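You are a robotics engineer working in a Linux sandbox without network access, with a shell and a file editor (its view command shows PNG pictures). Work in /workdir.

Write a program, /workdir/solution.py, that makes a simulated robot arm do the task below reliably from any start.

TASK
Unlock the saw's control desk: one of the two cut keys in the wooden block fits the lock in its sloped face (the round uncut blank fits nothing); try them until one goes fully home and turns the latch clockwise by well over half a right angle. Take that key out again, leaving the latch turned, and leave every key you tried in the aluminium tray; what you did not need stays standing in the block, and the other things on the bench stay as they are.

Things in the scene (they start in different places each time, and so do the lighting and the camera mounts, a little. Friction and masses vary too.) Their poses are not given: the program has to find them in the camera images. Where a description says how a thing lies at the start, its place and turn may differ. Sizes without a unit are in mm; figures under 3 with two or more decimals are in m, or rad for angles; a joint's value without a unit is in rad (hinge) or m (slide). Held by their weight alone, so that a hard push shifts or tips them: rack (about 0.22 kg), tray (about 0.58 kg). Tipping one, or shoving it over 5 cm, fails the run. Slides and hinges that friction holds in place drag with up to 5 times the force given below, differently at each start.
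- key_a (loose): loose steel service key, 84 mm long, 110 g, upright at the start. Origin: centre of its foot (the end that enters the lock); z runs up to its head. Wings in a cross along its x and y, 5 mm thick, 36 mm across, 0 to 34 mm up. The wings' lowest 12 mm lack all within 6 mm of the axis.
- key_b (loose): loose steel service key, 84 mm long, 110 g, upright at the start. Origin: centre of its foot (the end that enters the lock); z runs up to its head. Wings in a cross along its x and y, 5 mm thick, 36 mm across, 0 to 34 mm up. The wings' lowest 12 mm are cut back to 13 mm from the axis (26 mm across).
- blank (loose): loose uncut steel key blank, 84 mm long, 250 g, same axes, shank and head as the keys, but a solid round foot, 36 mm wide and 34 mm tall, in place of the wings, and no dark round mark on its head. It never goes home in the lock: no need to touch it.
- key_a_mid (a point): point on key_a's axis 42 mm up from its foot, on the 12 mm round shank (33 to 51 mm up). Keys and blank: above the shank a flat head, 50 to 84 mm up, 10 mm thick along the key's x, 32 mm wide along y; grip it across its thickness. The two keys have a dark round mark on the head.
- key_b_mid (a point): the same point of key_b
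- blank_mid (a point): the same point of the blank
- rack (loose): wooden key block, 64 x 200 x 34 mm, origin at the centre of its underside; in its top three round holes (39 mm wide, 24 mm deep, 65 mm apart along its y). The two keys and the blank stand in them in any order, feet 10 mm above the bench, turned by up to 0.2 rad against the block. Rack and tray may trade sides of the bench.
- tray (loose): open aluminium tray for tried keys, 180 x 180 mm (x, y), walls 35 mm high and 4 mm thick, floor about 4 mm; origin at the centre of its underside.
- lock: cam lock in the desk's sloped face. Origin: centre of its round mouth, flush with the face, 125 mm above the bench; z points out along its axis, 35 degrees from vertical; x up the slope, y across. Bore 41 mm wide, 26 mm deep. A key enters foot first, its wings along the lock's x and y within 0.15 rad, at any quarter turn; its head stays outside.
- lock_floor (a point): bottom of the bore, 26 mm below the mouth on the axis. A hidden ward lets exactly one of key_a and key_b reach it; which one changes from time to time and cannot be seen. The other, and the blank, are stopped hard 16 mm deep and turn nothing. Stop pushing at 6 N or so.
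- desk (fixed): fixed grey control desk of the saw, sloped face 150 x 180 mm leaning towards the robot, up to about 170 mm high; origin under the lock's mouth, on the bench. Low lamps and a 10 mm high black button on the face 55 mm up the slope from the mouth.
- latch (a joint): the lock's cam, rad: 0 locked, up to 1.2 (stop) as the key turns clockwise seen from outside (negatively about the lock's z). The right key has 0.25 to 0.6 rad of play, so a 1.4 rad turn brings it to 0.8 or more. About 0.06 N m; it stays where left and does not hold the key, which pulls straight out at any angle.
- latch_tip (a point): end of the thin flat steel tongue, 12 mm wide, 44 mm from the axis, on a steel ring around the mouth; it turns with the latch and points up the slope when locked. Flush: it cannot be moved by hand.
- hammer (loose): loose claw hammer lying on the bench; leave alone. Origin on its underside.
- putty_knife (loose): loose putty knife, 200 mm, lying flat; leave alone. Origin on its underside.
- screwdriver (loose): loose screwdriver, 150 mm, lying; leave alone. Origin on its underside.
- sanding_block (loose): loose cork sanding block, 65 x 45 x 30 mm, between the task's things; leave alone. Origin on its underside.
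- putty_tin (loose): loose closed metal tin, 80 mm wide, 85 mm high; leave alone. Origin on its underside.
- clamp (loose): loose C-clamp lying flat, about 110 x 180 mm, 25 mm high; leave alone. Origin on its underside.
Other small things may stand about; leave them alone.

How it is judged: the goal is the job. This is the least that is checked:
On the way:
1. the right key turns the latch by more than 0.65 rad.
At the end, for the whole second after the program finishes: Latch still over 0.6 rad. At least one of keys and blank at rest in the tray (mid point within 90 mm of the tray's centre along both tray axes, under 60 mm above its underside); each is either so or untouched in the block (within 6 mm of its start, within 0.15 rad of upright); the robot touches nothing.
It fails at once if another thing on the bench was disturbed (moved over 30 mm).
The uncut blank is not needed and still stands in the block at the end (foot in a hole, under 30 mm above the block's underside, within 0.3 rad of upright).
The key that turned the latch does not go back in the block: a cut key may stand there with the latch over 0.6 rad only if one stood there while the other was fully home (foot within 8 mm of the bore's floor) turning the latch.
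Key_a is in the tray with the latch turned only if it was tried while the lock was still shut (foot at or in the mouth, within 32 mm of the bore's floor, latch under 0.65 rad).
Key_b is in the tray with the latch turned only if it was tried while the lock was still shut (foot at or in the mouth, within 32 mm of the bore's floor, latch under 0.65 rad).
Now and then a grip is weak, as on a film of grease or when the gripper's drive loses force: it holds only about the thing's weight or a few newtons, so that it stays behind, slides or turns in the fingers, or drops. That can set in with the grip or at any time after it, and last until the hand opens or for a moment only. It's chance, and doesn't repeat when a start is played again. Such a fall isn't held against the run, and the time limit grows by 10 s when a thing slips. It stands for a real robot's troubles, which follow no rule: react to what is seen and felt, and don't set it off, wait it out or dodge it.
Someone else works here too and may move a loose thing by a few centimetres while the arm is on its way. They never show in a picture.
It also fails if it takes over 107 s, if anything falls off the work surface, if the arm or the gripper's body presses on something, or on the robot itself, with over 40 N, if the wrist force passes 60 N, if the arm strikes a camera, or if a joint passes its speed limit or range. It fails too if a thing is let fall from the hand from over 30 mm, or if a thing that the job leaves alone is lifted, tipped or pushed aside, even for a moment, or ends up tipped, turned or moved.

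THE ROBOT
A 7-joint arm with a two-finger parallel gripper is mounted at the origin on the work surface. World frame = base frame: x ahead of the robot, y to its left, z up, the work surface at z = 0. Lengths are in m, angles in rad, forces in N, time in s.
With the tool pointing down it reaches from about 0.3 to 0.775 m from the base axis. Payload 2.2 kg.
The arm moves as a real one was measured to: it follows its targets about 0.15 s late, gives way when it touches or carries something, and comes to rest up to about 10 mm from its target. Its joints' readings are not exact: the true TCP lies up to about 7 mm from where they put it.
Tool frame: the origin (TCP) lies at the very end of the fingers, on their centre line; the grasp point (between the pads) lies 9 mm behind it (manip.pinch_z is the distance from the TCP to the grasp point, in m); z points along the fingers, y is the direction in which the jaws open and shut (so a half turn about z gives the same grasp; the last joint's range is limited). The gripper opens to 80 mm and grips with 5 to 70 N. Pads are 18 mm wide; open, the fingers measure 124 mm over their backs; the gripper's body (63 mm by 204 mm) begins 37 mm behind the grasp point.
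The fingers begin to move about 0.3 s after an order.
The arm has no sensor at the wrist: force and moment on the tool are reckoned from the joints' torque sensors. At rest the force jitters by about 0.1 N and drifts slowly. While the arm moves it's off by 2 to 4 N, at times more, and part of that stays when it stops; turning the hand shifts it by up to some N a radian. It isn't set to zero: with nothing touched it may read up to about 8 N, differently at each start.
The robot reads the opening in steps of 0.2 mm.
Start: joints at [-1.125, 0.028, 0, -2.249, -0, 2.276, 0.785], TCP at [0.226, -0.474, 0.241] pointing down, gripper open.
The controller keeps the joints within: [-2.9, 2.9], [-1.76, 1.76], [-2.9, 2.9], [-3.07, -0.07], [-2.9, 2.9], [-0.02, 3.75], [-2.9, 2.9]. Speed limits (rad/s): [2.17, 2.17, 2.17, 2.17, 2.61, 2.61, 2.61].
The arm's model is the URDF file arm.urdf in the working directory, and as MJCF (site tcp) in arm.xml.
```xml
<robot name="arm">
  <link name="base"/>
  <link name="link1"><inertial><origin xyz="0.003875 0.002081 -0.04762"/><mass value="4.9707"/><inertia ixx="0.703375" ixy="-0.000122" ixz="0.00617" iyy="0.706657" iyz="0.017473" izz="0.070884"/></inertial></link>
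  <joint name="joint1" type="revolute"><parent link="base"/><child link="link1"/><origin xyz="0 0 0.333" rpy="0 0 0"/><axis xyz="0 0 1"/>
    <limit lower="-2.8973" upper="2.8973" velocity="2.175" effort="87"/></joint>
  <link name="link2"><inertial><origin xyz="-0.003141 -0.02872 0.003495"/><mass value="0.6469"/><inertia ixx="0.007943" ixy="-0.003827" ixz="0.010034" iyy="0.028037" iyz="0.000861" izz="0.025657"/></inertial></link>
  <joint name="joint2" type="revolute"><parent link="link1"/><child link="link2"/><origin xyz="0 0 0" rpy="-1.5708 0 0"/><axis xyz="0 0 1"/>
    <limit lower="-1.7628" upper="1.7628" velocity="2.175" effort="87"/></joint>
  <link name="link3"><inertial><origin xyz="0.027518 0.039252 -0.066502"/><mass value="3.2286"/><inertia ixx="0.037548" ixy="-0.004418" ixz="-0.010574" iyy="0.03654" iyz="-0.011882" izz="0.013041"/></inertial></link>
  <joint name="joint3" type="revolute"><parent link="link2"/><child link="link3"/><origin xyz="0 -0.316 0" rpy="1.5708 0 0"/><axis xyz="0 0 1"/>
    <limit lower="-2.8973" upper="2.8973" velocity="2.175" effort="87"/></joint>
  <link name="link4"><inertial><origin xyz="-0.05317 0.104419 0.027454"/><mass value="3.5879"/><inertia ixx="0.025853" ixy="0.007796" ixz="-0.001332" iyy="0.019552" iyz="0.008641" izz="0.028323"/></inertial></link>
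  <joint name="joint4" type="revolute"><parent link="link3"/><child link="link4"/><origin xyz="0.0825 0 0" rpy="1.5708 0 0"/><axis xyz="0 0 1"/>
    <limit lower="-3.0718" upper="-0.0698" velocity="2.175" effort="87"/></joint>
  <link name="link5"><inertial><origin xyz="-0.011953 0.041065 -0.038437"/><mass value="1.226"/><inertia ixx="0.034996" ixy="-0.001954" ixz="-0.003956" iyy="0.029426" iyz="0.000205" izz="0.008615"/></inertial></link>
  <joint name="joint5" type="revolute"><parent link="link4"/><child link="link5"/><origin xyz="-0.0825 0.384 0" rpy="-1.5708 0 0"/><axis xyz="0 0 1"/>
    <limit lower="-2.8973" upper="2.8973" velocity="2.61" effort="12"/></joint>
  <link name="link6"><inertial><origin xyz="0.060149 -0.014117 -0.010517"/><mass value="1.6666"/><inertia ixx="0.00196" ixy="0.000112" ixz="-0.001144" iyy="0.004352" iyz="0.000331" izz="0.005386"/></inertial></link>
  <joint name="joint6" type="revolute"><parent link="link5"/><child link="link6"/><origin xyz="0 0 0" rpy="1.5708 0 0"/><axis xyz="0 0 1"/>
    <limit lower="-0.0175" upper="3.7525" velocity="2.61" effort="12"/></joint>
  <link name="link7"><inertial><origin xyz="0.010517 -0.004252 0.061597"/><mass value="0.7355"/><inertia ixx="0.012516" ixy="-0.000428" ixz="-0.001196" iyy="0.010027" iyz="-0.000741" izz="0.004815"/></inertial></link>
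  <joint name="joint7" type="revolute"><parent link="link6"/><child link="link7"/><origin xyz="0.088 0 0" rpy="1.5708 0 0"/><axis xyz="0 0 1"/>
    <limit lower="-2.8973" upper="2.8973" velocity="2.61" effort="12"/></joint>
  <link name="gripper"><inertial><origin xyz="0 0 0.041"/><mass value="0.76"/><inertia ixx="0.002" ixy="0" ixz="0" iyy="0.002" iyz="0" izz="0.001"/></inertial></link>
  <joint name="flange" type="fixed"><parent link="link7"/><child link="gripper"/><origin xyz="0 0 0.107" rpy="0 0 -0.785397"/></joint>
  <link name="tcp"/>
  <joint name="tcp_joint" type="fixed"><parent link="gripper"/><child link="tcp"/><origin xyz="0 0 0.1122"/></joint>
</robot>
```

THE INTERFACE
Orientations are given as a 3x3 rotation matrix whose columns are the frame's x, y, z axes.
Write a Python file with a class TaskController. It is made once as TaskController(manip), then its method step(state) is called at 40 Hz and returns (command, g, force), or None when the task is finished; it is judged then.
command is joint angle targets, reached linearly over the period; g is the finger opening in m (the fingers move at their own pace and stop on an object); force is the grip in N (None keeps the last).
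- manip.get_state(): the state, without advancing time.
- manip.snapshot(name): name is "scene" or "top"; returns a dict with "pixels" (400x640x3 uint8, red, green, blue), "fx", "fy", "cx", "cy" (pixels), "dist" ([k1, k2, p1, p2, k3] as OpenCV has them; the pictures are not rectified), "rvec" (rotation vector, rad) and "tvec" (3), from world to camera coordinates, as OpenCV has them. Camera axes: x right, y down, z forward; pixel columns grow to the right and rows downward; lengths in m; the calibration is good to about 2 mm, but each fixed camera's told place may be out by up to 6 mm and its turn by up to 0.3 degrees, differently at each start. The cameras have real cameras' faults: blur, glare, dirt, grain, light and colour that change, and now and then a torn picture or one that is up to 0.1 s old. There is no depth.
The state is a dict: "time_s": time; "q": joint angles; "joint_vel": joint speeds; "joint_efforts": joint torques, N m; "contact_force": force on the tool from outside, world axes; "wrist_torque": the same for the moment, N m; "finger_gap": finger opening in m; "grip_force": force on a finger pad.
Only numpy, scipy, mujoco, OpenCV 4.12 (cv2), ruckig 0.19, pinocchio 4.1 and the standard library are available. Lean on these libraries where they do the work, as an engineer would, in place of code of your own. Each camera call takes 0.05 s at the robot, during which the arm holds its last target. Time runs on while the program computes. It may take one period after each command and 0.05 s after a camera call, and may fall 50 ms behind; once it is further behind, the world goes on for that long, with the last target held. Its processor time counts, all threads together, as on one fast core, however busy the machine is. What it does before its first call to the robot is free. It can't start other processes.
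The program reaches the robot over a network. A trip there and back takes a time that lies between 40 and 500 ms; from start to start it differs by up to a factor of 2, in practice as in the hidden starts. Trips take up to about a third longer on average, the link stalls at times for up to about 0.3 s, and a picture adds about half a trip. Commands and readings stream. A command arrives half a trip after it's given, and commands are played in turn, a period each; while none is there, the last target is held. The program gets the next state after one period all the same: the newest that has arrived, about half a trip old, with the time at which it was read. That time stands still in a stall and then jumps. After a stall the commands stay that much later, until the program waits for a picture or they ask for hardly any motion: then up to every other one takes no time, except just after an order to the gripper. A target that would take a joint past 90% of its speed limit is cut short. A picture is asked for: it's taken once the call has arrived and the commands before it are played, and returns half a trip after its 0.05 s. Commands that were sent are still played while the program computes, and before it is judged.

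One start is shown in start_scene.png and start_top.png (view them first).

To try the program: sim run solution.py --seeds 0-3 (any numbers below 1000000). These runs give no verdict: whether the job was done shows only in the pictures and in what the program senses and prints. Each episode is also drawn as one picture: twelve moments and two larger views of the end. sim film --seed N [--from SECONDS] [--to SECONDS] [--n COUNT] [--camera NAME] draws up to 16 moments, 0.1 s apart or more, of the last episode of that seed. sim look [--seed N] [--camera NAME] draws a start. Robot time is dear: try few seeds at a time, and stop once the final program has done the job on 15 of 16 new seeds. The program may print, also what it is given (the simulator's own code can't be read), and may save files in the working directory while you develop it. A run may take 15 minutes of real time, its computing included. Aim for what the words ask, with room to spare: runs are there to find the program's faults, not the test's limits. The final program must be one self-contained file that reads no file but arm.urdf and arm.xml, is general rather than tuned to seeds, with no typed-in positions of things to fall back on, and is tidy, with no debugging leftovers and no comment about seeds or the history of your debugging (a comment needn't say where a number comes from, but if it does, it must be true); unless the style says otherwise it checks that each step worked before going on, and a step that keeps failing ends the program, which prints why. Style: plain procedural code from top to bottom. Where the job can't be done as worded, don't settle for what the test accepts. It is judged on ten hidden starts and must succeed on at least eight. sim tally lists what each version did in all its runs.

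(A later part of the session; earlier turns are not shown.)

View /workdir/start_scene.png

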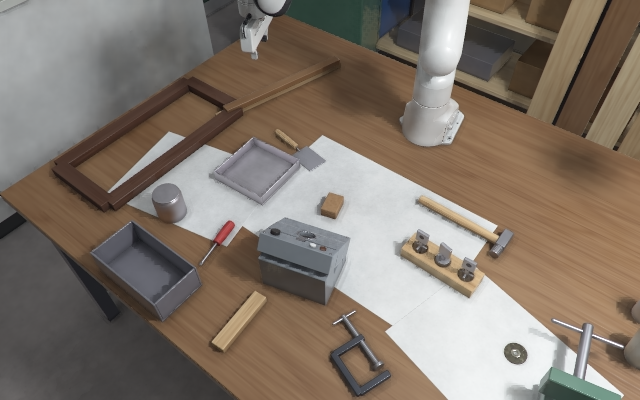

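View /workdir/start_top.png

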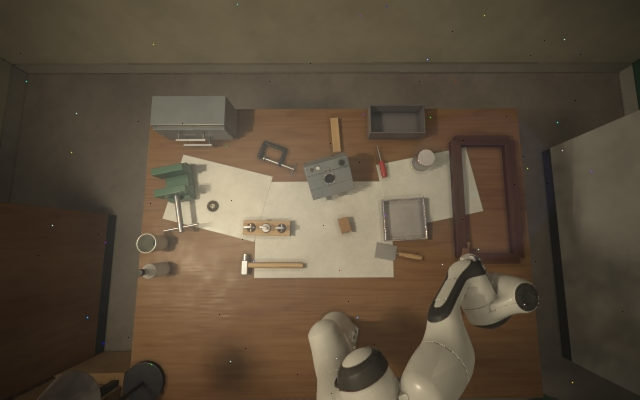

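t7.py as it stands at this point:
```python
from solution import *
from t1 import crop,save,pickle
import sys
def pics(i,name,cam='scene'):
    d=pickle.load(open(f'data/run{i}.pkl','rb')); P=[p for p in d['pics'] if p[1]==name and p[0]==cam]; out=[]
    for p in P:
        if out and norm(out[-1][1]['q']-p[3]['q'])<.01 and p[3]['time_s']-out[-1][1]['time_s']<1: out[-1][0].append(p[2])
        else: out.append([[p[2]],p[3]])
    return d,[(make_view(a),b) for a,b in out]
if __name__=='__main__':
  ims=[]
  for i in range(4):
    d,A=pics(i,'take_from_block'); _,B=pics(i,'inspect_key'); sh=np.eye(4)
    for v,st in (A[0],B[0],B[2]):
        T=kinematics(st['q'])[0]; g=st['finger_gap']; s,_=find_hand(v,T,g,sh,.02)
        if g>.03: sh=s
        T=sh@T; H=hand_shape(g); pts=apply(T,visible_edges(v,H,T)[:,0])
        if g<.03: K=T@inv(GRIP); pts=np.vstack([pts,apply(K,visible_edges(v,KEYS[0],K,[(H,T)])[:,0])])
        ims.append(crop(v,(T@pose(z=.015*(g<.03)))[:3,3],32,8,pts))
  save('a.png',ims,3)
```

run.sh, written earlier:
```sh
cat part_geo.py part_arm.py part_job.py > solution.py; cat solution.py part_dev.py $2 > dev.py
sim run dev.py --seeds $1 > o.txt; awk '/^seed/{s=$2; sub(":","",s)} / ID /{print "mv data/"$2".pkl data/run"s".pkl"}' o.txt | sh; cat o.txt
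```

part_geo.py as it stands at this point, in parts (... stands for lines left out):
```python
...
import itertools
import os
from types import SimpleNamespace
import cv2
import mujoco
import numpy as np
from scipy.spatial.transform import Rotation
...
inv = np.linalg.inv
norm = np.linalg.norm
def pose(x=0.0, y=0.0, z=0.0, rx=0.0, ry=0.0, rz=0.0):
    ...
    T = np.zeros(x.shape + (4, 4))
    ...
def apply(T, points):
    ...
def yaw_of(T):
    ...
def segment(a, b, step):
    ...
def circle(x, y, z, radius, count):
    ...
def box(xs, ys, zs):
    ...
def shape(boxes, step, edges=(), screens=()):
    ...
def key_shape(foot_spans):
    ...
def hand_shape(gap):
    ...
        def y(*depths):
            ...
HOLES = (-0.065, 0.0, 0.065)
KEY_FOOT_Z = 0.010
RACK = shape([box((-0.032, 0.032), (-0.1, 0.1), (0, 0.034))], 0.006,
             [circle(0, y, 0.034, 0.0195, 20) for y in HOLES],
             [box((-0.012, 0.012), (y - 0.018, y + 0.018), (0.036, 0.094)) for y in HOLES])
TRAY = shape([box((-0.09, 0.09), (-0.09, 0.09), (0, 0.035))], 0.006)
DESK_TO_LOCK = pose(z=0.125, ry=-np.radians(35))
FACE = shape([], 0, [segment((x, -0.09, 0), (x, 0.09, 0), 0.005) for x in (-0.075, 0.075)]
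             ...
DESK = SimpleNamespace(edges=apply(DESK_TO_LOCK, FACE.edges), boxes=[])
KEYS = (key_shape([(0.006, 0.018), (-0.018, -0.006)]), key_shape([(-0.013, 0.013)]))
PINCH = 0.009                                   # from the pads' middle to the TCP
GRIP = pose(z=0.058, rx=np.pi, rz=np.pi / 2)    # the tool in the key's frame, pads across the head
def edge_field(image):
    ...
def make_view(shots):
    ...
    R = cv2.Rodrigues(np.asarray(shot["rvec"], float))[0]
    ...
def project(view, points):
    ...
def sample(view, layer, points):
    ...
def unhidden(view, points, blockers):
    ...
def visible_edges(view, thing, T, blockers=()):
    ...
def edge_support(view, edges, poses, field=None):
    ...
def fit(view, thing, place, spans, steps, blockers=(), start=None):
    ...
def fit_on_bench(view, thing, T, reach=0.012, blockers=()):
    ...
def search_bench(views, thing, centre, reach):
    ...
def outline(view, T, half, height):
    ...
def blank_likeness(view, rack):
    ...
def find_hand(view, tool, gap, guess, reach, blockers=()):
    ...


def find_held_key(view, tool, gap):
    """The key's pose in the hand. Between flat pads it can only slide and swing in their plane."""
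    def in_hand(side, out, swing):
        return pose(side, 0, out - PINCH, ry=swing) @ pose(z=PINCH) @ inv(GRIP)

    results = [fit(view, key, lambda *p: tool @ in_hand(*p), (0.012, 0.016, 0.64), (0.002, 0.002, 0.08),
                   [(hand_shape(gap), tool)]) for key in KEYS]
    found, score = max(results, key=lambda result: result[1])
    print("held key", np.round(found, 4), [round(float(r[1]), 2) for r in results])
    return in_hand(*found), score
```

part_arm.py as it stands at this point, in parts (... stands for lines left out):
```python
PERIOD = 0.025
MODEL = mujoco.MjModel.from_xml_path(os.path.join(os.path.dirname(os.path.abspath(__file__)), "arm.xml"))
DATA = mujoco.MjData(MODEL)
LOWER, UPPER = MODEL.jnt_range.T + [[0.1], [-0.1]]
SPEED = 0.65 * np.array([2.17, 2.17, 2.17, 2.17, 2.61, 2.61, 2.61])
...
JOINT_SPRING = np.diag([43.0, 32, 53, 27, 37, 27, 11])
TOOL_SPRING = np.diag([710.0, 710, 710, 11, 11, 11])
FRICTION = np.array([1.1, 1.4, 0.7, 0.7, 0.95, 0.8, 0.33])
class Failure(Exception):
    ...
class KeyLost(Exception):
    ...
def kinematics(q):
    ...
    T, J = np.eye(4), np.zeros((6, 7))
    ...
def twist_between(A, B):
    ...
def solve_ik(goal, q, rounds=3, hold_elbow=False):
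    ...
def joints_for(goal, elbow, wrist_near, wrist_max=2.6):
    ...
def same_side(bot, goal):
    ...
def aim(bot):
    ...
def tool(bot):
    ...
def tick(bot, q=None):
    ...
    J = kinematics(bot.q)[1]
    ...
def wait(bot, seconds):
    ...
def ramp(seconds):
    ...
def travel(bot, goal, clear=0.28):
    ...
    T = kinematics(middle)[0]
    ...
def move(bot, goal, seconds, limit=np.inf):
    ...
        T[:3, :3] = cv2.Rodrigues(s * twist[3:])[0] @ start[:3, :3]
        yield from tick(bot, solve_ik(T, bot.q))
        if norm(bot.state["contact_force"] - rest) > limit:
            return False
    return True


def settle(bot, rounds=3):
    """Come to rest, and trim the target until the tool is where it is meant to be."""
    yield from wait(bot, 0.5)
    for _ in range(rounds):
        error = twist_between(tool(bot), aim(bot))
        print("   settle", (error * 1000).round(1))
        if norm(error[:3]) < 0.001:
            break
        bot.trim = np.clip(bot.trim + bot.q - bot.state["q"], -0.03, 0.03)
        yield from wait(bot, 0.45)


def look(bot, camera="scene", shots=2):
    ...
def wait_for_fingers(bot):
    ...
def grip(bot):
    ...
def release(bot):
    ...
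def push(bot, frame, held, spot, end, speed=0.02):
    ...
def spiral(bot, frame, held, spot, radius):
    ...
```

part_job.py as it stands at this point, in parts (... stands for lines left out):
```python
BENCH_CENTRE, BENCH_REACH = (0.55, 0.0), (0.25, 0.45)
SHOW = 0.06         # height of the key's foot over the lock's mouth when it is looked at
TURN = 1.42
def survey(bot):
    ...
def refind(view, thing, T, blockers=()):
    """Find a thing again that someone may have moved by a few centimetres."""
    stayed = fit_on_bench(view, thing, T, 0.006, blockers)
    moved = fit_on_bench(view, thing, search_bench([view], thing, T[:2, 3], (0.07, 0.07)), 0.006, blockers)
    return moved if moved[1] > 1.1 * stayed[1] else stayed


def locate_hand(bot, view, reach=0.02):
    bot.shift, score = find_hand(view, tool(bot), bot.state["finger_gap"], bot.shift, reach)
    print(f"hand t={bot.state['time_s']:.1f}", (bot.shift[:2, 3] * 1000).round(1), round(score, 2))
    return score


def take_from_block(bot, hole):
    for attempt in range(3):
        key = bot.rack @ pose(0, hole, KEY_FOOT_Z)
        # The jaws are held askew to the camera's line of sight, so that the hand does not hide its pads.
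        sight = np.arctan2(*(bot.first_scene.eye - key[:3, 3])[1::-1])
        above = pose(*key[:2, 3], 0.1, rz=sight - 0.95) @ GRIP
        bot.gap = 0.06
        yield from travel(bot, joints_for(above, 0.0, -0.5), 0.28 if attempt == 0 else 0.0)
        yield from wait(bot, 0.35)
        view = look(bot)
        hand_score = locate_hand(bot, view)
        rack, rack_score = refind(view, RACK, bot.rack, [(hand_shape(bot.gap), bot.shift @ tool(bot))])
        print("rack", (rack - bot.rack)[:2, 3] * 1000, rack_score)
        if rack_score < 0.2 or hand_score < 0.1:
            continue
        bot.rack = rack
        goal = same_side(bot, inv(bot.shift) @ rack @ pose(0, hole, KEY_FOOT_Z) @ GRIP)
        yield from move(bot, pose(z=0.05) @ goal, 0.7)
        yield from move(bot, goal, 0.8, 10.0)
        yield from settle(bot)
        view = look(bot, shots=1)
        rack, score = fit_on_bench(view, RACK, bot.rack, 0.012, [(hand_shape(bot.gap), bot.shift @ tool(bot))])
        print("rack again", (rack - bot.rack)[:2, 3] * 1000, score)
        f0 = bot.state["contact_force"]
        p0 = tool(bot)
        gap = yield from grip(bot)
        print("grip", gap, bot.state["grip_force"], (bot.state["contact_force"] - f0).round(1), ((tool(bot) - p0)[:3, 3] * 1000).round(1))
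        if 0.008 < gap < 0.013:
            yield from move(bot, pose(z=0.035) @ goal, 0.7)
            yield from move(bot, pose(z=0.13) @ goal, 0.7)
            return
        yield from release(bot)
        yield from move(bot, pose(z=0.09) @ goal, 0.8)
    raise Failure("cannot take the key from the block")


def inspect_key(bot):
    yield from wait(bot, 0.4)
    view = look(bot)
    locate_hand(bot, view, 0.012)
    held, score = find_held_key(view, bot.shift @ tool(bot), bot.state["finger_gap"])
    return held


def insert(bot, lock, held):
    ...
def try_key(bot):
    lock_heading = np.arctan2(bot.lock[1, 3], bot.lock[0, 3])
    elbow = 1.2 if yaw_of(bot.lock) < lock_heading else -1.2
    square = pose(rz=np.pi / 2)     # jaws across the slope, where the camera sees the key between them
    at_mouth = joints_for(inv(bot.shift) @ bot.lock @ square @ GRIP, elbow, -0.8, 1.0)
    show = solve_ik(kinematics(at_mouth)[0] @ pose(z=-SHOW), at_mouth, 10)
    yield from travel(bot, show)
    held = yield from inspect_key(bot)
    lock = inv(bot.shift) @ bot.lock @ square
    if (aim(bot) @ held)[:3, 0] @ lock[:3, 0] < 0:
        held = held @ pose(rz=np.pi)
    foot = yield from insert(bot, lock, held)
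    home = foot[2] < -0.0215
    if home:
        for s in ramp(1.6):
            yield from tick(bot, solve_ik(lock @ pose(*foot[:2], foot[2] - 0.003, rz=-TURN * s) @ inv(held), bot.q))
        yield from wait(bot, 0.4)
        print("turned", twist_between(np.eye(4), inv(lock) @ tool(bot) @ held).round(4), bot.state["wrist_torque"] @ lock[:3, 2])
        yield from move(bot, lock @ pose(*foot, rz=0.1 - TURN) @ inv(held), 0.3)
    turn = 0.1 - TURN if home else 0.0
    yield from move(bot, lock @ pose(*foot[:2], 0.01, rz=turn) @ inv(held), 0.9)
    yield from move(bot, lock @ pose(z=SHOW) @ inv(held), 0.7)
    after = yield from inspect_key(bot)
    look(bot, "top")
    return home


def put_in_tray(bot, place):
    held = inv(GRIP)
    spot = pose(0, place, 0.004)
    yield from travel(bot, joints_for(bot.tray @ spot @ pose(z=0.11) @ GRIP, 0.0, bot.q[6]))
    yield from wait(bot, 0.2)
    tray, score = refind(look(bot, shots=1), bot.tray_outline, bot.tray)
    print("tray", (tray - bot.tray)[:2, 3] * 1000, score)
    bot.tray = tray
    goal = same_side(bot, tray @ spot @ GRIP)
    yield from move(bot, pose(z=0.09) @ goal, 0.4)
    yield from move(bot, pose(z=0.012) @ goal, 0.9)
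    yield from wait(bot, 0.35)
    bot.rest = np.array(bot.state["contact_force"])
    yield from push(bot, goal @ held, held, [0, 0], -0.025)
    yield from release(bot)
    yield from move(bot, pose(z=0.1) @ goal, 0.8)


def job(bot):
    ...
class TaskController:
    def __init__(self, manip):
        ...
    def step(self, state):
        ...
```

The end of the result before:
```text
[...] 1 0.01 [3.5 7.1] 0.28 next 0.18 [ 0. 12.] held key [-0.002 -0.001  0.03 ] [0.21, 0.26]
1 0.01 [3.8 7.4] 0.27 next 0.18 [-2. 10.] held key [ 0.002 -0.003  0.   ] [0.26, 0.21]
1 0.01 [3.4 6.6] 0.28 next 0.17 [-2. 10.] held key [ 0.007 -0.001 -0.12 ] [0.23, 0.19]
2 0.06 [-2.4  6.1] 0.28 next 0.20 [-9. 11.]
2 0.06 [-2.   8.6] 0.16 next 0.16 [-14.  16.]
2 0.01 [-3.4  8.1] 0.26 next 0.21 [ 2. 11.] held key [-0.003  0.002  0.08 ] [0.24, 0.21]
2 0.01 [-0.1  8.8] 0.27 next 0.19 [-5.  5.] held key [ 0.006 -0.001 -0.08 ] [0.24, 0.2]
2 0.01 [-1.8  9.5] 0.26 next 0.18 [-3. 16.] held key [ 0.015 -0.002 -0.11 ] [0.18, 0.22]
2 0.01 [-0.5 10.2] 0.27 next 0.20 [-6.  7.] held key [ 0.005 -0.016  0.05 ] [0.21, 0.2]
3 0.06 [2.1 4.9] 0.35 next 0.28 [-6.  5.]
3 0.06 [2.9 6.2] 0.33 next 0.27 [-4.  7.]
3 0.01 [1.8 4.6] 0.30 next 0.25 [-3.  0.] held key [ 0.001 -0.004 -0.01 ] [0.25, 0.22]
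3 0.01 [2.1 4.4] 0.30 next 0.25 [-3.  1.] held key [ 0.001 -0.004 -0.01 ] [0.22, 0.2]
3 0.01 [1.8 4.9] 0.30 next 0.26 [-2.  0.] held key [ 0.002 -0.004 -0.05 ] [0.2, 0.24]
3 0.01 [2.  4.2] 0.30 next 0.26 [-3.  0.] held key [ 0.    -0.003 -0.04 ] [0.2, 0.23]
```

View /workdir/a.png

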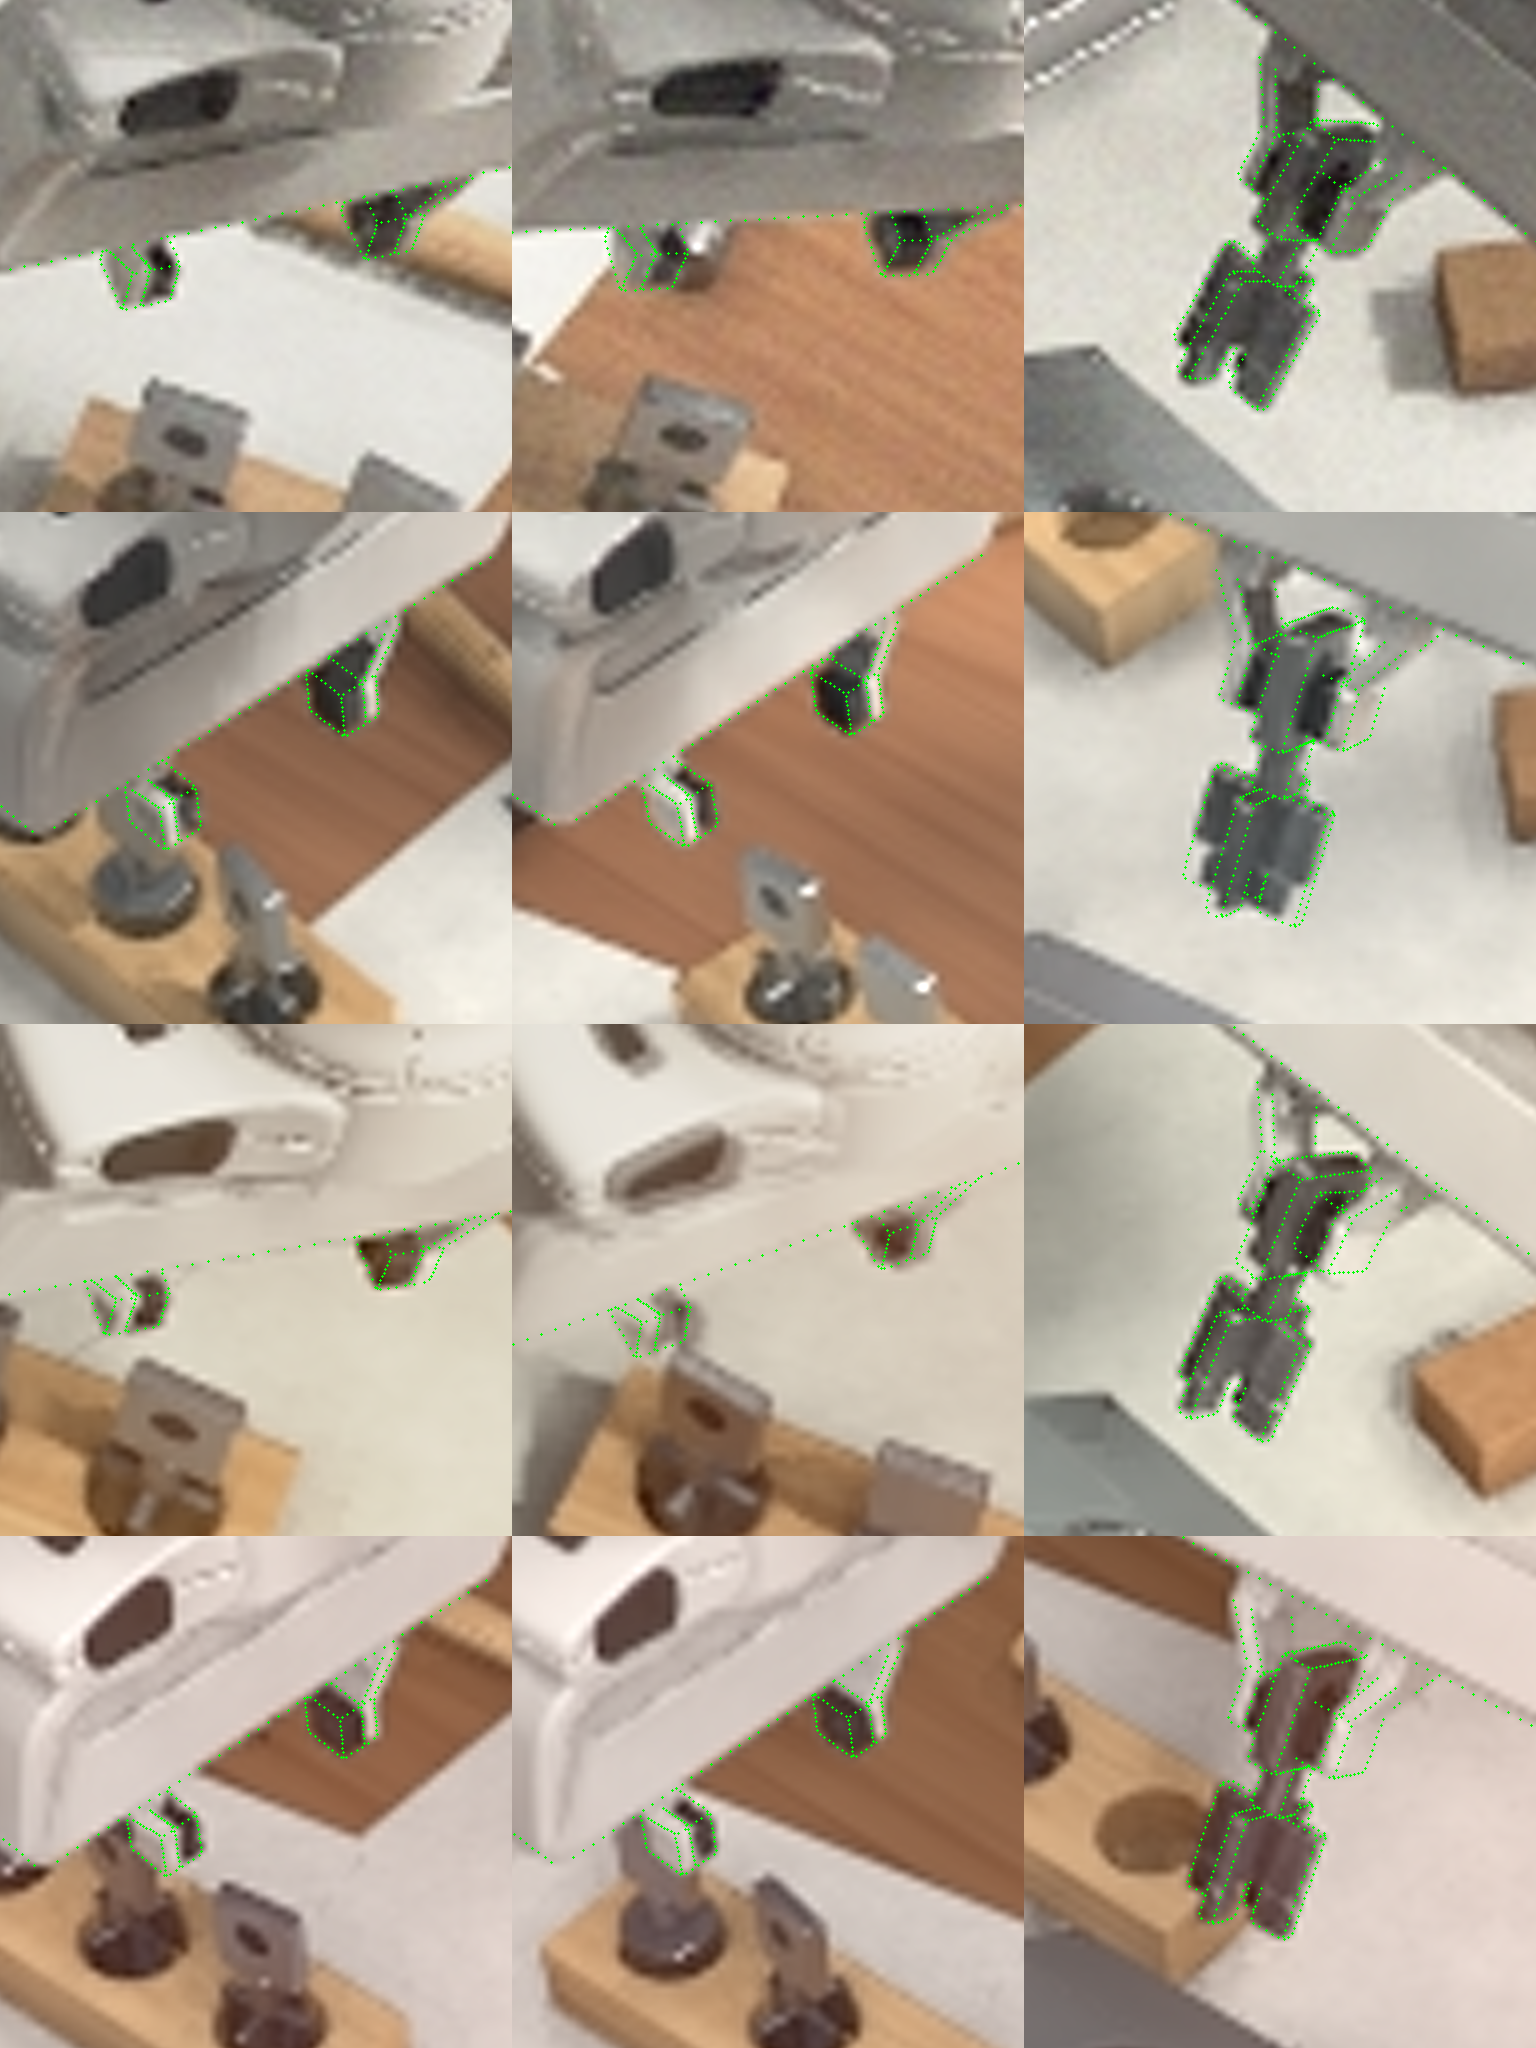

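```bash
cd /workdir; python - <<'E'
s=open('part_geo.py').read()
a=s.index('    results = [fit(view, key'); 
s=s[:a]+'''    hand = [(hand_shape(gap), tool)]
    straight = [fit(view, key, lambda *p: tool @ in_hand(*p, 0), (0.016, 0.02), (0.001, 0.001), hand) for key in KEYS]
    kind = np.argmax([score for _, score in straight])
    found, score = straight[kind]
    swung, swung_score = fit(view, KEYS[kind], lambda *p: tool @ in_hand(*p), (0.012, 0.016, 0.64),
                             (0.002, 0.002, 0.08), hand)
    print("held key", kind, np.round(found * 1000, 1), [round(float(r[1]), 2) for r in straight], swung, round(swung_score, 2))
    if abs(swung[2]) > 0.12 and swung_score > 1.1 * score:
        return in_hand(*swung), swung_score
    return in_hand(*found, 0), score
'''
open('part_geo.py','w').write(s)
s=open('part_arm.py').read()
s=s.replace('''def settle(bot''','''def come_to_rest(bot):
    """Wait until the readings, which lag behind the commands, show the hand standing still."""
    track = []
    for count in range(80):
        yield from tick(bot)
        now, place = bot.state["time_s"], tool(bot)[:3, 3]
        track.append((now, place))
        earlier = [p for t, p in track if t < now - 0.12]
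        if count >= 13 and earlier and norm(place - earlier[-1]) < 0.0003:
            return


def settle(bot''')
s=s.replace('''    yield from wait(bot, 0.5)
    for _ in range(rounds)''','''    yield from come_to_rest(bot)
    for _ in range(rounds)''').replace("norm(error[:3]) < 0.001:","norm(error[:3]) < 0.0015:").replace("rounds=3):\n    \"\"\"Come","rounds=2):\n    \"\"\"Come")
open('part_arm.py','w').write(s)
s=open('part_job.py').read()
s=s.replace("""        yield from wait(bot, 0.35)
        view = look(bot)""","""        yield from come_to_rest(bot)
        view = look(bot)""").replace("""    yield from wait(bot, 0.4)
    view = look(bot)
    locate_hand(bot, view, 0.012)""","""    yield from come_to_rest(bot)
    view = look(bot)
    locate_hand(bot, view, 0.008, [(KEYS[0], bot.shift @ tool(bot) @ inv(GRIP))])""").replace("def locate_hand(bot, view, reach=0.02)","def locate_hand(bot, view, reach=0.024, blockers=())").replace("bot.shift, reach)","bot.shift, reach, blockers)")
open('part_job.py','w').write(s)
E
sh run.sh 0-3
```

```text
seed 0: ran (76.79 s, 2.12 s of it while the program computed)
  peaks (forces smoothed over 0.04 s; joint_speed as a share of its limit): {'wrist_N': 6.21, 'joint_speed': 0.65}
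  printed:
    survey 0.54853445 0.46580377 0.42295232 [-1.159  0.123 -1.007]
    hand t=4.8 [-12.   -0.9] 0.28
    rack [0.26  0.462] 0.46184313
       settle [ 2.4 -0.1  2.1  5.4 -7.4  4.6]
       settle [-0.3 -0.1  1.   2.4 -1.3  7. ]
    rack again [ 0.103 -0.361] 0.42729273
    grip 0.00968 59.87429916858673 [-0.2 -0.6 -0.5] [0.2 0.2 0.2]
    hand t=14.0 [-11.6  -1.2] 0.32
    held key 0 [ 1.6 -1.5] [0.22, 0.17] [ 0.005 -0.002 -0.08 ] 0.24
       settle [  2.   -0.8   5.   -4.5 -12.3   6.7]
       settle [-1.2  0.8  2.4 -0.8 -4.   6.5]
       push t=18.9 foot [-1.1 -1.5  0.1] spot [0. 0.] force 3.1 0.007999999999999995
    hand t=30.5 [-11.4  -1. ] 0.29
    held key 0 [ 2.  -1.4] [0.24, 0.2] [-0.003 -0.001  0.08 ] 0.24
    tray [0. 0.] 0.46884388
       push t=36.9 foot [-1.8  3.5 -0.9] spot [0 0] force 7.3 0.005
    hand t=41.7 [-11.6  -1. ] 0.29
    rack [ 1.648 -0.31 ] 0.4822613
       settle [ 2.5  0.8  1.9  7.  -5.9  2.7]
       settle [-0.2  0.1  0.5  2.8 -0.5  4.9]
    rack again [0.717 0.219] 0.36408165
    grip 0.00968 59.721885323524475 [ 0.1  0.3 -1.1] [0.1 0.  0.1]
    hand t=50.7 [-11.4  -0.9] 0.32
    held key 1 [ 1.6 -1.6] [0.18, 0.23] [ 0.005 -0.002 -0.07 ] 0.25
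       settle [  2.1  -0.8   5.3  -4.6 -12.8   6.8]
       settle [-1.3  0.8  2.5 -1.  -4.1  6.6]
       push t=60.2 foot [ -0.1  -2.2 -11.9] spot [0. 0.] force 3.1 0.006799999999999997
    hand t=66.5 [-11.4  -0.9] 0.3
    held key 1 [ 5.6 -1.2] [0.2, 0.25] [ 0.006 -0.001 -0.01 ] 0.25
    tray [0. 0.] 0.43836394
       push t=73.5 foot [-2.4  3.1 -3.9] spot [0 0] force 8.7 0.005
    Stopped: Failure('neither key opened the lock')
    ID r33007052
seed 1: ran (82.63 s, 2.14 s of it while the program computed)
  peaks (forces smoothed over 0.04 s; joint_speed as a share of its limit): {'wrist_N': 6.13, 'joint_speed': 0.64}
  printed:
    survey 0.50246066 0.38058317 0.4594431 [-0.823  0.206 -1.391]
    hand t=4.8 [ 5.5 10.4] 0.3
    rack [0.42  0.324] 0.3789661
       settle [ 2.2  0.5  2.4 -3.9 -8.4  4.1]
       settle [ 0.2  1.4  1.3 -1.1 -2.4  1.5]
    rack again [-0.045 -0.372] 0.34629107
    grip 0.00968 59.95973467826843 [-0.3 -0.1 -0.3] [ 0.2 -0.1  0.1]
    hand t=14.6 [3.9 7.4] 0.26
    held key 1 [ 0.  -2.9] [0.2, 0.26] [-0.001 -0.003  0.04 ] 0.27
       settle [  1.9   1.2   5.4   3.6 -13.1  -6.2]
       settle [-0.9 -1.1  2.9 -1.  -5.3 -6.7]
       push t=27.2 foot [  1.3  -1.9 -14. ] spot [0. 0.] force -2.1 0.005599999999999999
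    hand t=33.6 [4.  7.1] 0.26
    held key 1 [-0.9 -3. ] [0.21, 0.27] [-0.001 -0.003  0.01 ] 0.27
    tray [-0.374 -0.02 ] 0.4332957
       push t=40.3 foot [-2.  -3.3 -1. ] spot [0 0] force 6.0 0.005
    hand t=44.8 [ 7.1 13. ] 0.38
    rack [-0.745  0.09 ] 0.3846417
       settle [ 2.6 -0.1  2.  -6.3 -6.6  3.3]
       settle [ 0.2  0.4  0.8 -2.9 -1.2  1.7]
    rack again [ 0.372 -0.045] 0.36703956
    grip 0.00968 59.76808726787567 [ 0.4  0.2 -0.5] [ 0.5 -0.3  0.3]
    hand t=53.9 [3.9 6.8] 0.26
    held key 0 [ 0.1 -2.6] [0.27, 0.22] [-0.001 -0.003  0.01 ] 0.27
       settle [  1.8   1.2   5.    4.  -12.2  -6.8]
       settle [-0.9 -1.1  2.8 -0.6 -4.9 -7.4]
       push t=66.2 foot [  1.2  -1.9 -15.4] spot [0. 0.] force 3.1 0.008799999999999997
    hand t=72.7 [4.  6.9] 0.27
    held key 0 [ 0.6 -3.5] [0.26, 0.21] [ 0.001 -0.004  0.01 ] 0.26
    tray [0. 0.] 0.37694073
       push t=79.2 foot [-1.5 -4.1 -0.7] spot [0 0] force 7.2 0.005
    Stopped: Failure('neither key opened the lock')
    ID r31440756
seed 2: ran (73.67 s, 2.18 s of it while the program computed)
  peaks (forces smoothed over 0.04 s; joint_speed as a share of its limit): {'wrist_N': 51.43, 'joint_speed': 0.73}; upsets: ['tray was moved 19 mm at 32.1 s']
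  printed:
    survey 0.4726959 0.5226988 0.37490973 [-1.873  0.226 -2.202]
    hand t=4.5 [-2.1  6.1] 0.28
    rack [0. 0.] 0.5196532
       settle [ 3.1  0.   1.5  6.3 -6.   6. ]
       settle [ 0.   0.5 -0.1  4.3  0.1  8.6]
    rack again [ 0.093 -0.363] 0.35414588
    grip 0.00968 59.838990569114685 [ 0.2 -0.4 -0.2] [0.2 0.1 0.1]
    hand t=13.1 [-3.3  8.2] 0.27
    held key 0 [1.2 0.8] [0.22, 0.18] [ 0.005  0.001 -0.09 ] 0.24
       settle [  2.   -0.9   4.9  -5.7 -11.7   6.7]
       settle [-1.2  0.7  2.2 -1.5 -3.5  5.8]
       push t=18.1 foot [ 0.2 -2.4 -1.5] spot [0. 0.] force 4.6 0.006799999999999997
    hand t=29.4 [-2.9  9.5] 0.25
    held key 0 [8.9 2.8] [0.18, 0.14] [-0.003  0.004  0.24 ] 0.25
    tray [16.749 -8.045] 0.30117792
       push t=35.3 foot [-2.4  4.1  4.9] spot [0 0] force 6.3 0.005
    hand t=39.6 [-2.1  7.9] 0.29
    rack [1.546 0.01 ] 0.51788676
       settle [ 2.8 -0.9  1.7  4.1 -7.4  4. ]
       settle [-0.1  0.3  0.3  3.4 -1.2  6.8]
    rack again [ 0.451 -0.279] 0.539062
    grip 0.00968 59.93443965911865 [-0.2 -0.3  0.1] [0.2 0.1 0.1]
    hand t=48.3 [0.  9.6] 0.26
    held key 1 [ 2.8 -2.4] [0.17, 0.21] [ 0.005 -0.003 -0.06 ] 0.23
       settle [  2.   -0.9   5.   -5.7 -11.8   6.7]
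       settle [-1.3  0.7  2.3 -1.5 -3.5  5.8]
       push t=57.6 foot [  0.1  -2.1 -12. ] spot [0. 0.] force 3.4 0.008399999999999996
    hand t=63.8 [-3.3  9.2] 0.26
    held key 1 [1.2 0. ] [0.18, 0.23] [ 0.004  0.    -0.07 ] 0.24
    tray [-0.018 -0.375] 0.26667774
       push t=70.4 foot [-1.2  0.8 -0.5] spot [0 0] force -4.5 0.009199999999999998
    Stopped: Failure('neither key opened the lock')
    ID r34966051
seed 3: ran (75.21 s, 2.27 s of it while the program computed)
  peaks (forces smoothed over 0.04 s; joint_speed as a share of its limit): {'wrist_N': 5.61, 'joint_speed': 0.67}; upsets: ['tray was moved 25 mm at 32.4 s']
  printed:
    survey 0.4216258 0.47849068 0.46078742 [-0.664 -1.827 -1.981]
    hand t=4.7 [2.1 4.9] 0.35
    rack [0.375 0.01 ] 0.4551397
       settle [ 1.5 -1.5  2.2 -3.1 -8.3  0.4]
       settle [-0.6 -0.7  0.9 -1.  -2.4  0.4]
    rack again [ 0.76  -0.355] 0.36919758
    grip 0.00968 59.945372343063354 [-0.1  0.5 -0.3] [ 0.2 -0.1  0.1]
    hand t=13.8 [1.9 4.2] 0.3
    held key 0 [-1.5 -3.8] [0.24, 0.21] [-0.002 -0.004  0.01 ] 0.24
       settle [  1.9   0.7   5.2   2.9 -13.1  -5.8]
       settle [-1.2 -1.   2.8 -0.8 -4.9 -5.6]
       push t=23.5 foot [  0.4  -2.4 -14.5] spot [0. 0.] force 3.0 0.009199999999999998
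    hand t=29.8 [2.3 4.5] 0.27
    held key 0 [-1.4 -4. ] [0.24, 0.22] [-0.002 -0.004  0.01 ] 0.25
    tray [-12.536  21.241] 0.48692933
       push t=36.2 foot [-4.2 -0.9 -0.4] spot [0 0] force 7.6 0.005
    hand t=40.4 [2.9 5.8] 0.33
    rack [0. 0.] 0.47758022
       settle [ 1.4 -1.7  2.  -4.1 -7.8 -0.2]
       settle [-0.5 -0.7  0.7 -1.3 -2.2 -0.2]
    rack again [0.375 0.008] 0.43636146
    grip 0.00968 59.847959876060486 [-0.5 -0.3 -0.9] [ 0.2 -0.1  0.1]
    hand t=49.4 [1.9 4.1] 0.3
    held key 1 [-1.4 -3.8] [0.2, 0.25] [-0.003 -0.004  0.04 ] 0.25
       settle [  2.1   0.7   5.5   3.2 -13.7  -6. ]
       settle [-1.3 -1.   2.9 -0.6 -4.9 -5.7]
       push t=54.4 foot [ 1.  -1.5  1.2] spot [0. 0.] force 3.5 0.007799999999999995
    hand t=65.7 [2.3 4.6] 0.29
    held key 1 [-6.4 -2.6] [0.19, 0.21] [-0.001 -0.003 -0.13 ] 0.23
    tray [0.078 0.367] 0.35511693
       push t=71.9 foot [-0.9 -5.   2.1] spot [0 0] force 7.1 0.005
    Stopped: Failure('neither key opened the lock')
    ID r34962585
seed 0 drawn, picture: /workdir/pics/film_27_0.png
seed 1 drawn, picture: /workdir/pics/film_27_1.png
seed 2 drawn, picture: /workdir/pics/film_27_2.png
seed 3 drawn, picture: /workdir/pics/film_27_3.png
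4 run
```

```bash
cd /workdir; cat > lg.py <<'E'
from t7 import *
i,a,b,k=sys.argv[1],float(sys.argv[2]),float(sys.argv[3]),int(sys.argv[4])
d=pickle.load(open(f'data/run{i}.pkl','rb')); L=inv(d['bot']['shift'])@d['bot']['lock'] if len(sys.argv)<6 else np.eye(4)
for st,q,c,g in [l for l in d['log'] if a<=l[0]['time_s']<=b][::k]:
    f=lambda q:((inv(L)@kinematics(q)[0]@inv(GRIP))[:3,3]*1e3).round(1)
    print('%.2f'%st['time_s'],'ref',f(q),'cmd',f(c),'is',f(st['q']),'F',(st['contact_force']@L[:3,:3]).round(1),'M',(st['wrist_torque']@L[:3,:3]).round(2),round(st['finger_gap']*1e3,1),round(st['grip_force']))
E
python lg.py 0 15 28 10; python - <<'E'
import pickle,numpy as np
d=pickle.load(open('/workdir/data/run2.pkl','rb'))
F=np.array([l[0]['contact_force'] for l in d['log']]); print(d['log'][np.linalg.norm(F,axis=1).argmax()][0]['time_s'])
E
```

View /workdir/pics/film_27_2.png

```text
15.01 ref [1.8 0.4 6.5] cmd [3.4 2.  0.5] is [-3.7 -3.9 29.5] F [ 1.7 -4.7 -2.6] M [-0.72  0.56  0.19] 9.7 60
15.25 ref [1.8 0.4 6.4] cmd [3.4 2.  0.3] is [-4.4 -2.   8.9] F [ 2.3 -5.8 -2.8] M [-0.93  0.48  0.25] 9.7 60
15.50 ref [1.8 0.4 6.4] cmd [3.4 2.  0.3] is [-3.9  1.   3.5] F [ 1.2 -6.2 -2.9] M [-0.98  0.64  0.21] 9.7 60
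15.76 ref [1.8 0.4 6.4] cmd [8.8 1.5 3.4] is [-3.6  0.9  3.5] F [ 1.6 -6.2 -3.3] M [-0.99  0.58  0.23] 9.7 60
16.00 ref [1.8 0.4 6.4] cmd [8.8 1.5 3.4] is [-0.2 -0.   3.6] F [ 1.6 -5.1 -3.2] M [-0.78  0.6   0.2 ] 9.7 60
16.25 ref [1.8 0.4 6.4] cmd [9.3 2.4 6.1] is [ 1.2 -0.1  3.7] F [ 1.6 -4.9 -3.1] M [-0.77  0.59  0.2 ] 9.7 60
16.51 ref [1.8 0.4 6.4] cmd [9.3 2.4 6.1] is [1.6 0.7 4.1] F [ 1.6 -4.6 -3.6] M [-0.7   0.56  0.2 ] 9.7 60
16.75 ref [1.8 0.4 1.9] cmd [9.5 2.3 1.7] is [1.6 0.8 4.1] F [ 1.5 -4.6 -3.6] M [-0.68  0.59  0.2 ] 9.7 60
17.01 ref [ 1.8  0.4 -0.9] cmd [ 9.7  2.3 -1. ] is [1.9 0.8 4.1] F [ 1.9 -5.3 -3.7] M [-0.81  0.53  0.22] 9.7 60
17.25 ref [ 1.8  0.4 -2.8] cmd [ 9.8  2.3 -2.8] is [ 2.2 -0.2  2.2] F [ 1.5 -5.1 -3.3] M [-0.79  0.58  0.2 ] 9.7 60
17.50 ref [ 1.8  0.4 -3.7] cmd [ 9.8  2.3 -3.7] is [ 2.7 -0.2  1.3] F [ 1.4 -6.5 -3.6] M [-0.99  0.61  0.2 ] 9.7 60
17.75 ref [ 1.8  0.4 -4.7] cmd [ 9.8  2.3 -4.7] is [ 2.8 -0.6  0.3] F [ 0.3 -6.  -3.8] M [-0.91  0.81  0.14] 9.7 60
18.01 ref [ 1.8  0.4 -5.6] cmd [ 9.9  2.2 -5.5] is [ 3.  -0.9 -0.5] F [ 0.9 -5.8 -3.7] M [-0.87  0.71  0.17] 9.7 60
18.25 ref [ 1.8  0.4 -6.2] cmd [ 9.9  2.2 -6.1] is [ 3.1 -0.9 -1.2] F [ 0.8 -5.8 -3.6] M [-0.86  0.73  0.16] 9.7 60
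18.50 ref [ 1.8  0.4 -6.4] cmd [ 9.9  2.2 -6.3] is [ 3.2 -0.7 -1.4] F [ 1.1 -6.4 -2.4] M [-0.98  0.68  0.19] 9.7 60
18.76 ref [ 1.8  0.4 -8.4] cmd [10.   2.2 -8.3] is [ 3.3 -0.7 -1.4] F [ 0.8 -6.3 -1.9] M [-0.98  0.73  0.18] 9.7 60
19.00 ref [ 0.7  1.3 -6. ] cmd [ 6.3  1.4 -0.3] is [ 3.4 -0.6 -1.6] F [ 0.6 -7.1  0.8] M [-1.11  0.75  0.19] 9.7 60
19.25 ref [ 0.7 -1.6 -6. ] cmd [ 6.4 -2.6  2.6] is [ 3.6 -0.3 -1.6] F [ 1.6 -7.   0.9] M [-1.19  0.52  0.19] 9.7 60
19.50 ref [ 4.7 -0.6 -6. ] cmd [12.1  1.3 -3.9] is [ 2.4 -1.2 -1.3] F [ 1.9 -5.4 -4.2] M [-0.78  0.52  0.21] 9.7 60
19.76 ref [ 3.   4.1 -6. ] cmd [ 9.   5.4 -2.1] is [ 7.2 -3.8 -1. ] F [ 2.7 -5.  -3.1] M [-0.78  0.42  0.23] 9.7 60
20.00 ref [-2.   2.7 -6. ] cmd [2.4 1.2 4. ] is [ 7.4  4.3 -0.6] F [ 2.9 -4.4 -2.3] M [-0.74  0.42  0.22] 9.7 60
20.25 ref [-2.3 -2.5 -6. ] cmd [ 2.7 -4.4  4. ] is [ 0.1  5.3 -1.3] F [ 1.9 -4.2 -3.4] M [-0.65  0.54  0.21] 9.7 60
20.51 ref [ 2.3 -5.1 -6. ] cmd [ 9.6 -4.2 -1.2] is [-1.7 -1.9 -1.5] F [ 3.1 -5.1 -4.4] M [-0.74  0.34  0.26] 9.7 60
20.75 ref [ 7.  -2.6 -6. ] cmd [14.5 -0.4 -4.4] is [ 3.5 -6.7 -1.3] F [ 3.  -4.7 -3.4] M [-0.74  0.39  0.25] 9.7 60
21.00 ref [ 7.8  2.7 -6. ] cmd [15.7  5.2 -4.1] is [ 9.8 -4.2 -0.6] F [ 1.9 -4.9 -2.7] M [-0.77  0.56  0.2 ] 9.7 60
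21.26 ref [ 4.3  6.7 -6. ] cmd [10.3  7.7 -1.1] is [11.7  2.  -0.7] F [ 2.7 -4.9 -2.1] M [-0.82  0.46  0.22] 9.7 60
21.50 ref [-1.1  7.  -6. ] cmd [3.6 5.5 3.9] is [ 7.9  7.5 -1.1] F [ 2.1 -3.7 -2.9] M [-0.57  0.51  0.19] 9.7 60
21.76 ref [-5.1  3.4 -6. ] cmd [-0.9  1.6  4.2] is [ 1.1 10.1 -1.4] F [ 2.4 -2.9 -1.9] M [-0.37  0.38  0.21] 9.7 60
22.01 ref [-5.7 -1.9 -6. ] cmd [-1.6 -4.   3.9] is [-3.2  5.2 -1.5] F [ 2.  -3.7 -1.7] M [-0.56  0.53  0.2 ] 9.7 60
22.26 ref [-2.8 -6.4 -6. ] cmd [ 4.1 -7.8  2.4] is [-5.   0.1 -1.5] F [ 1.2 -4.  -2.5] M [-0.62  0.67  0.19] 9.7 60
22.50 ref [ 2.4 -8.1 -6. ] cmd [ 9.8 -6.6 -2.7] is [-2.3 -5.8 -1.3] F [ 1.9 -3.7 -2.8] M [-0.56  0.56  0.2 ] 9.7 60
22.75 ref [ 7.5 -6.3 -6. ] cmd [15.  -4.1 -4.5] is [  4.5 -10.6  -1.3] F [ 1.9 -4.6 -4.5] M [-0.65  0.55  0.2 ] 9.7 60
22.99 ref [10.6 -1.9 -6. ] cmd [18.3  0.5 -4.1] is [ 9.8 -7.4 -0.6] F [ 2.6 -5.7 -3. ] M [-0.92  0.43  0.25] 9.7 60
23.25 ref [10.7  3.6 -6. ] cmd [18.9  6.1 -3.9] is [14.2 -3.1 -0.5] F [ 1.6 -5.6 -2.6] M [-0.91  0.62  0.19] 9.7 60
23.50 ref [ 7.7  8.1 -6. ] cmd [13.8  9.8 -1.9] is [14.3  2.4 -0.9] F [ 1.9 -5.  -2.7] M [-0.8   0.58  0.19] 9.7 60
23.76 ref [ 2.7 10.3 -6. ] cmd [8.5 9.7 1.7] is [11.1  8.7 -1.2] F [ 2.1 -6.3 -3. ] M [-1.01  0.53  0.22] 9.7 60
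24.01 ref [-2.7  9.6 -6. ] cmd [1.8 7.9 4.3] is [ 4.8 13.5 -1.3] F [ 1.3 -5.4 -2.9] M [-0.81  0.58  0.19] 9.7 60
24.06 ref [-6.9  6.2 -6. ] cmd [-2.7  4.3  4.1] is [ 3.9 13.9 -1.3] F [ 1.6 -5.5 -3. ] M [-0.82  0.49  0.19] 9.7 60
24.49 ref [-8.9  1.1 -6. ] cmd [-4.8 -1.   3.8] is [-1.5 10.  -1.4] F [ 3.2 -6.  -2.5] M [-0.96  0.32  0.26] 9.7 60
24.75 ref [-8.1 -4.3 -6. ] cmd [-3.5 -6.4  3.8] is [-5.3  8.  -1.5] F [ 1.4 -4.7 -1.1] M [-0.77  0.64  0.19] 9.7 60
25.00 ref [-4.8 -8.6 -6. ] cmd [  2.1 -10.1   2.3] is [-7.9  2.6 -1.5] F [ 1.9 -5.  -2.2] M [-0.78  0.55  0.21] 9.7 60
25.25 ref [  0.2 -10.9  -6. ] cmd [  7.3 -10.2  -1.3] is [-7.1 -3.5 -1.5] F [ 1.3 -5.4 -2.9] M [-0.83  0.67  0.18] 9.7 60
25.50 ref [  5.6 -10.6  -6. ] cmd [13.  -8.5 -4.6] is [-3.2 -9.  -1.4] F [ 2.  -4.7 -2.1] M [-0.78  0.55  0.23] 9.7 60
25.74 ref [10.3 -7.9 -6. ] cmd [18.  -5.5 -4.3] is [  2.7 -13.3  -1.4] F [ 2.7 -4.9 -1.9] M [-0.84  0.47  0.23] 9.7 60
26.00 ref [13.3 -3.3 -6. ] cmd [21.1 -0.8 -3.9] is [  8.5 -11.8  -0.7] F [ 3.3 -5.3 -1.1] M [-0.93  0.36  0.27] 9.7 60
26.26 ref [14.   2.1 -6. ] cmd [21.9  4.8 -3.5] is [13.9 -8.1 -0.6] F [ 2.  -6.  -2.6] M [-0.98  0.56  0.21] 9.7 60
26.50 ref [12.3  7.3 -6. ] cmd [19.5  9.8 -3.2] is [17.  -4.2 -0.8] F [ 1.3 -6.6 -2. ] M [-1.11  0.69  0.19] 9.7 60
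26.76 ref [ 8.5 11.2 -6. ] cmd [14.6 12.2 -0.5] is [17.4  1.9 -1.1] F [ 1.5 -7.  -3.5] M [-1.09  0.62  0.21] 9.7 60
26.92 ref [ 3.4 13.2 -6. ] cmd [ 9.3 12.4  2.1] is [16.2  5.7 -1.3] F [ 1.4 -7.3 -2. ] M [-1.21  0.62  0.21] 9.7 60
27.26 ref [ 1.8  8.1 -5.4] cmd [6.5 6.7 5.5] is [10.6 13.3 -1.3] F [ 2.6 -4.8 -3.5] M [-0.73  0.41  0.22] 9.7 60
27.51 ref [ 1.8  0.4 -4.5] cmd [ 6.2 -0.9  6.9] is [ 5.2 17.  -1.3] F [ 3.2 -4.6 -1. ] M [-0.76  0.27  0.25] 9.7 60
27.75 ref [ 2.1  0.2 -1.7] cmd [ 6.2 -1.1 10. ] is [ 3.7 11.7 -1.3] F [ 1.8 -4.6 -2.6] M [-0.74  0.57  0.21] 9.7 60
28.00 ref [ 2.7 -0.3  3.5] cmd [ 6.6 -1.4 15. ] is [ 4.1 -1.5 -1. ] F [ 0.8 -5.6 -2. ] M [-0.91  0.76  0.16] 9.7 60
68.9333
```

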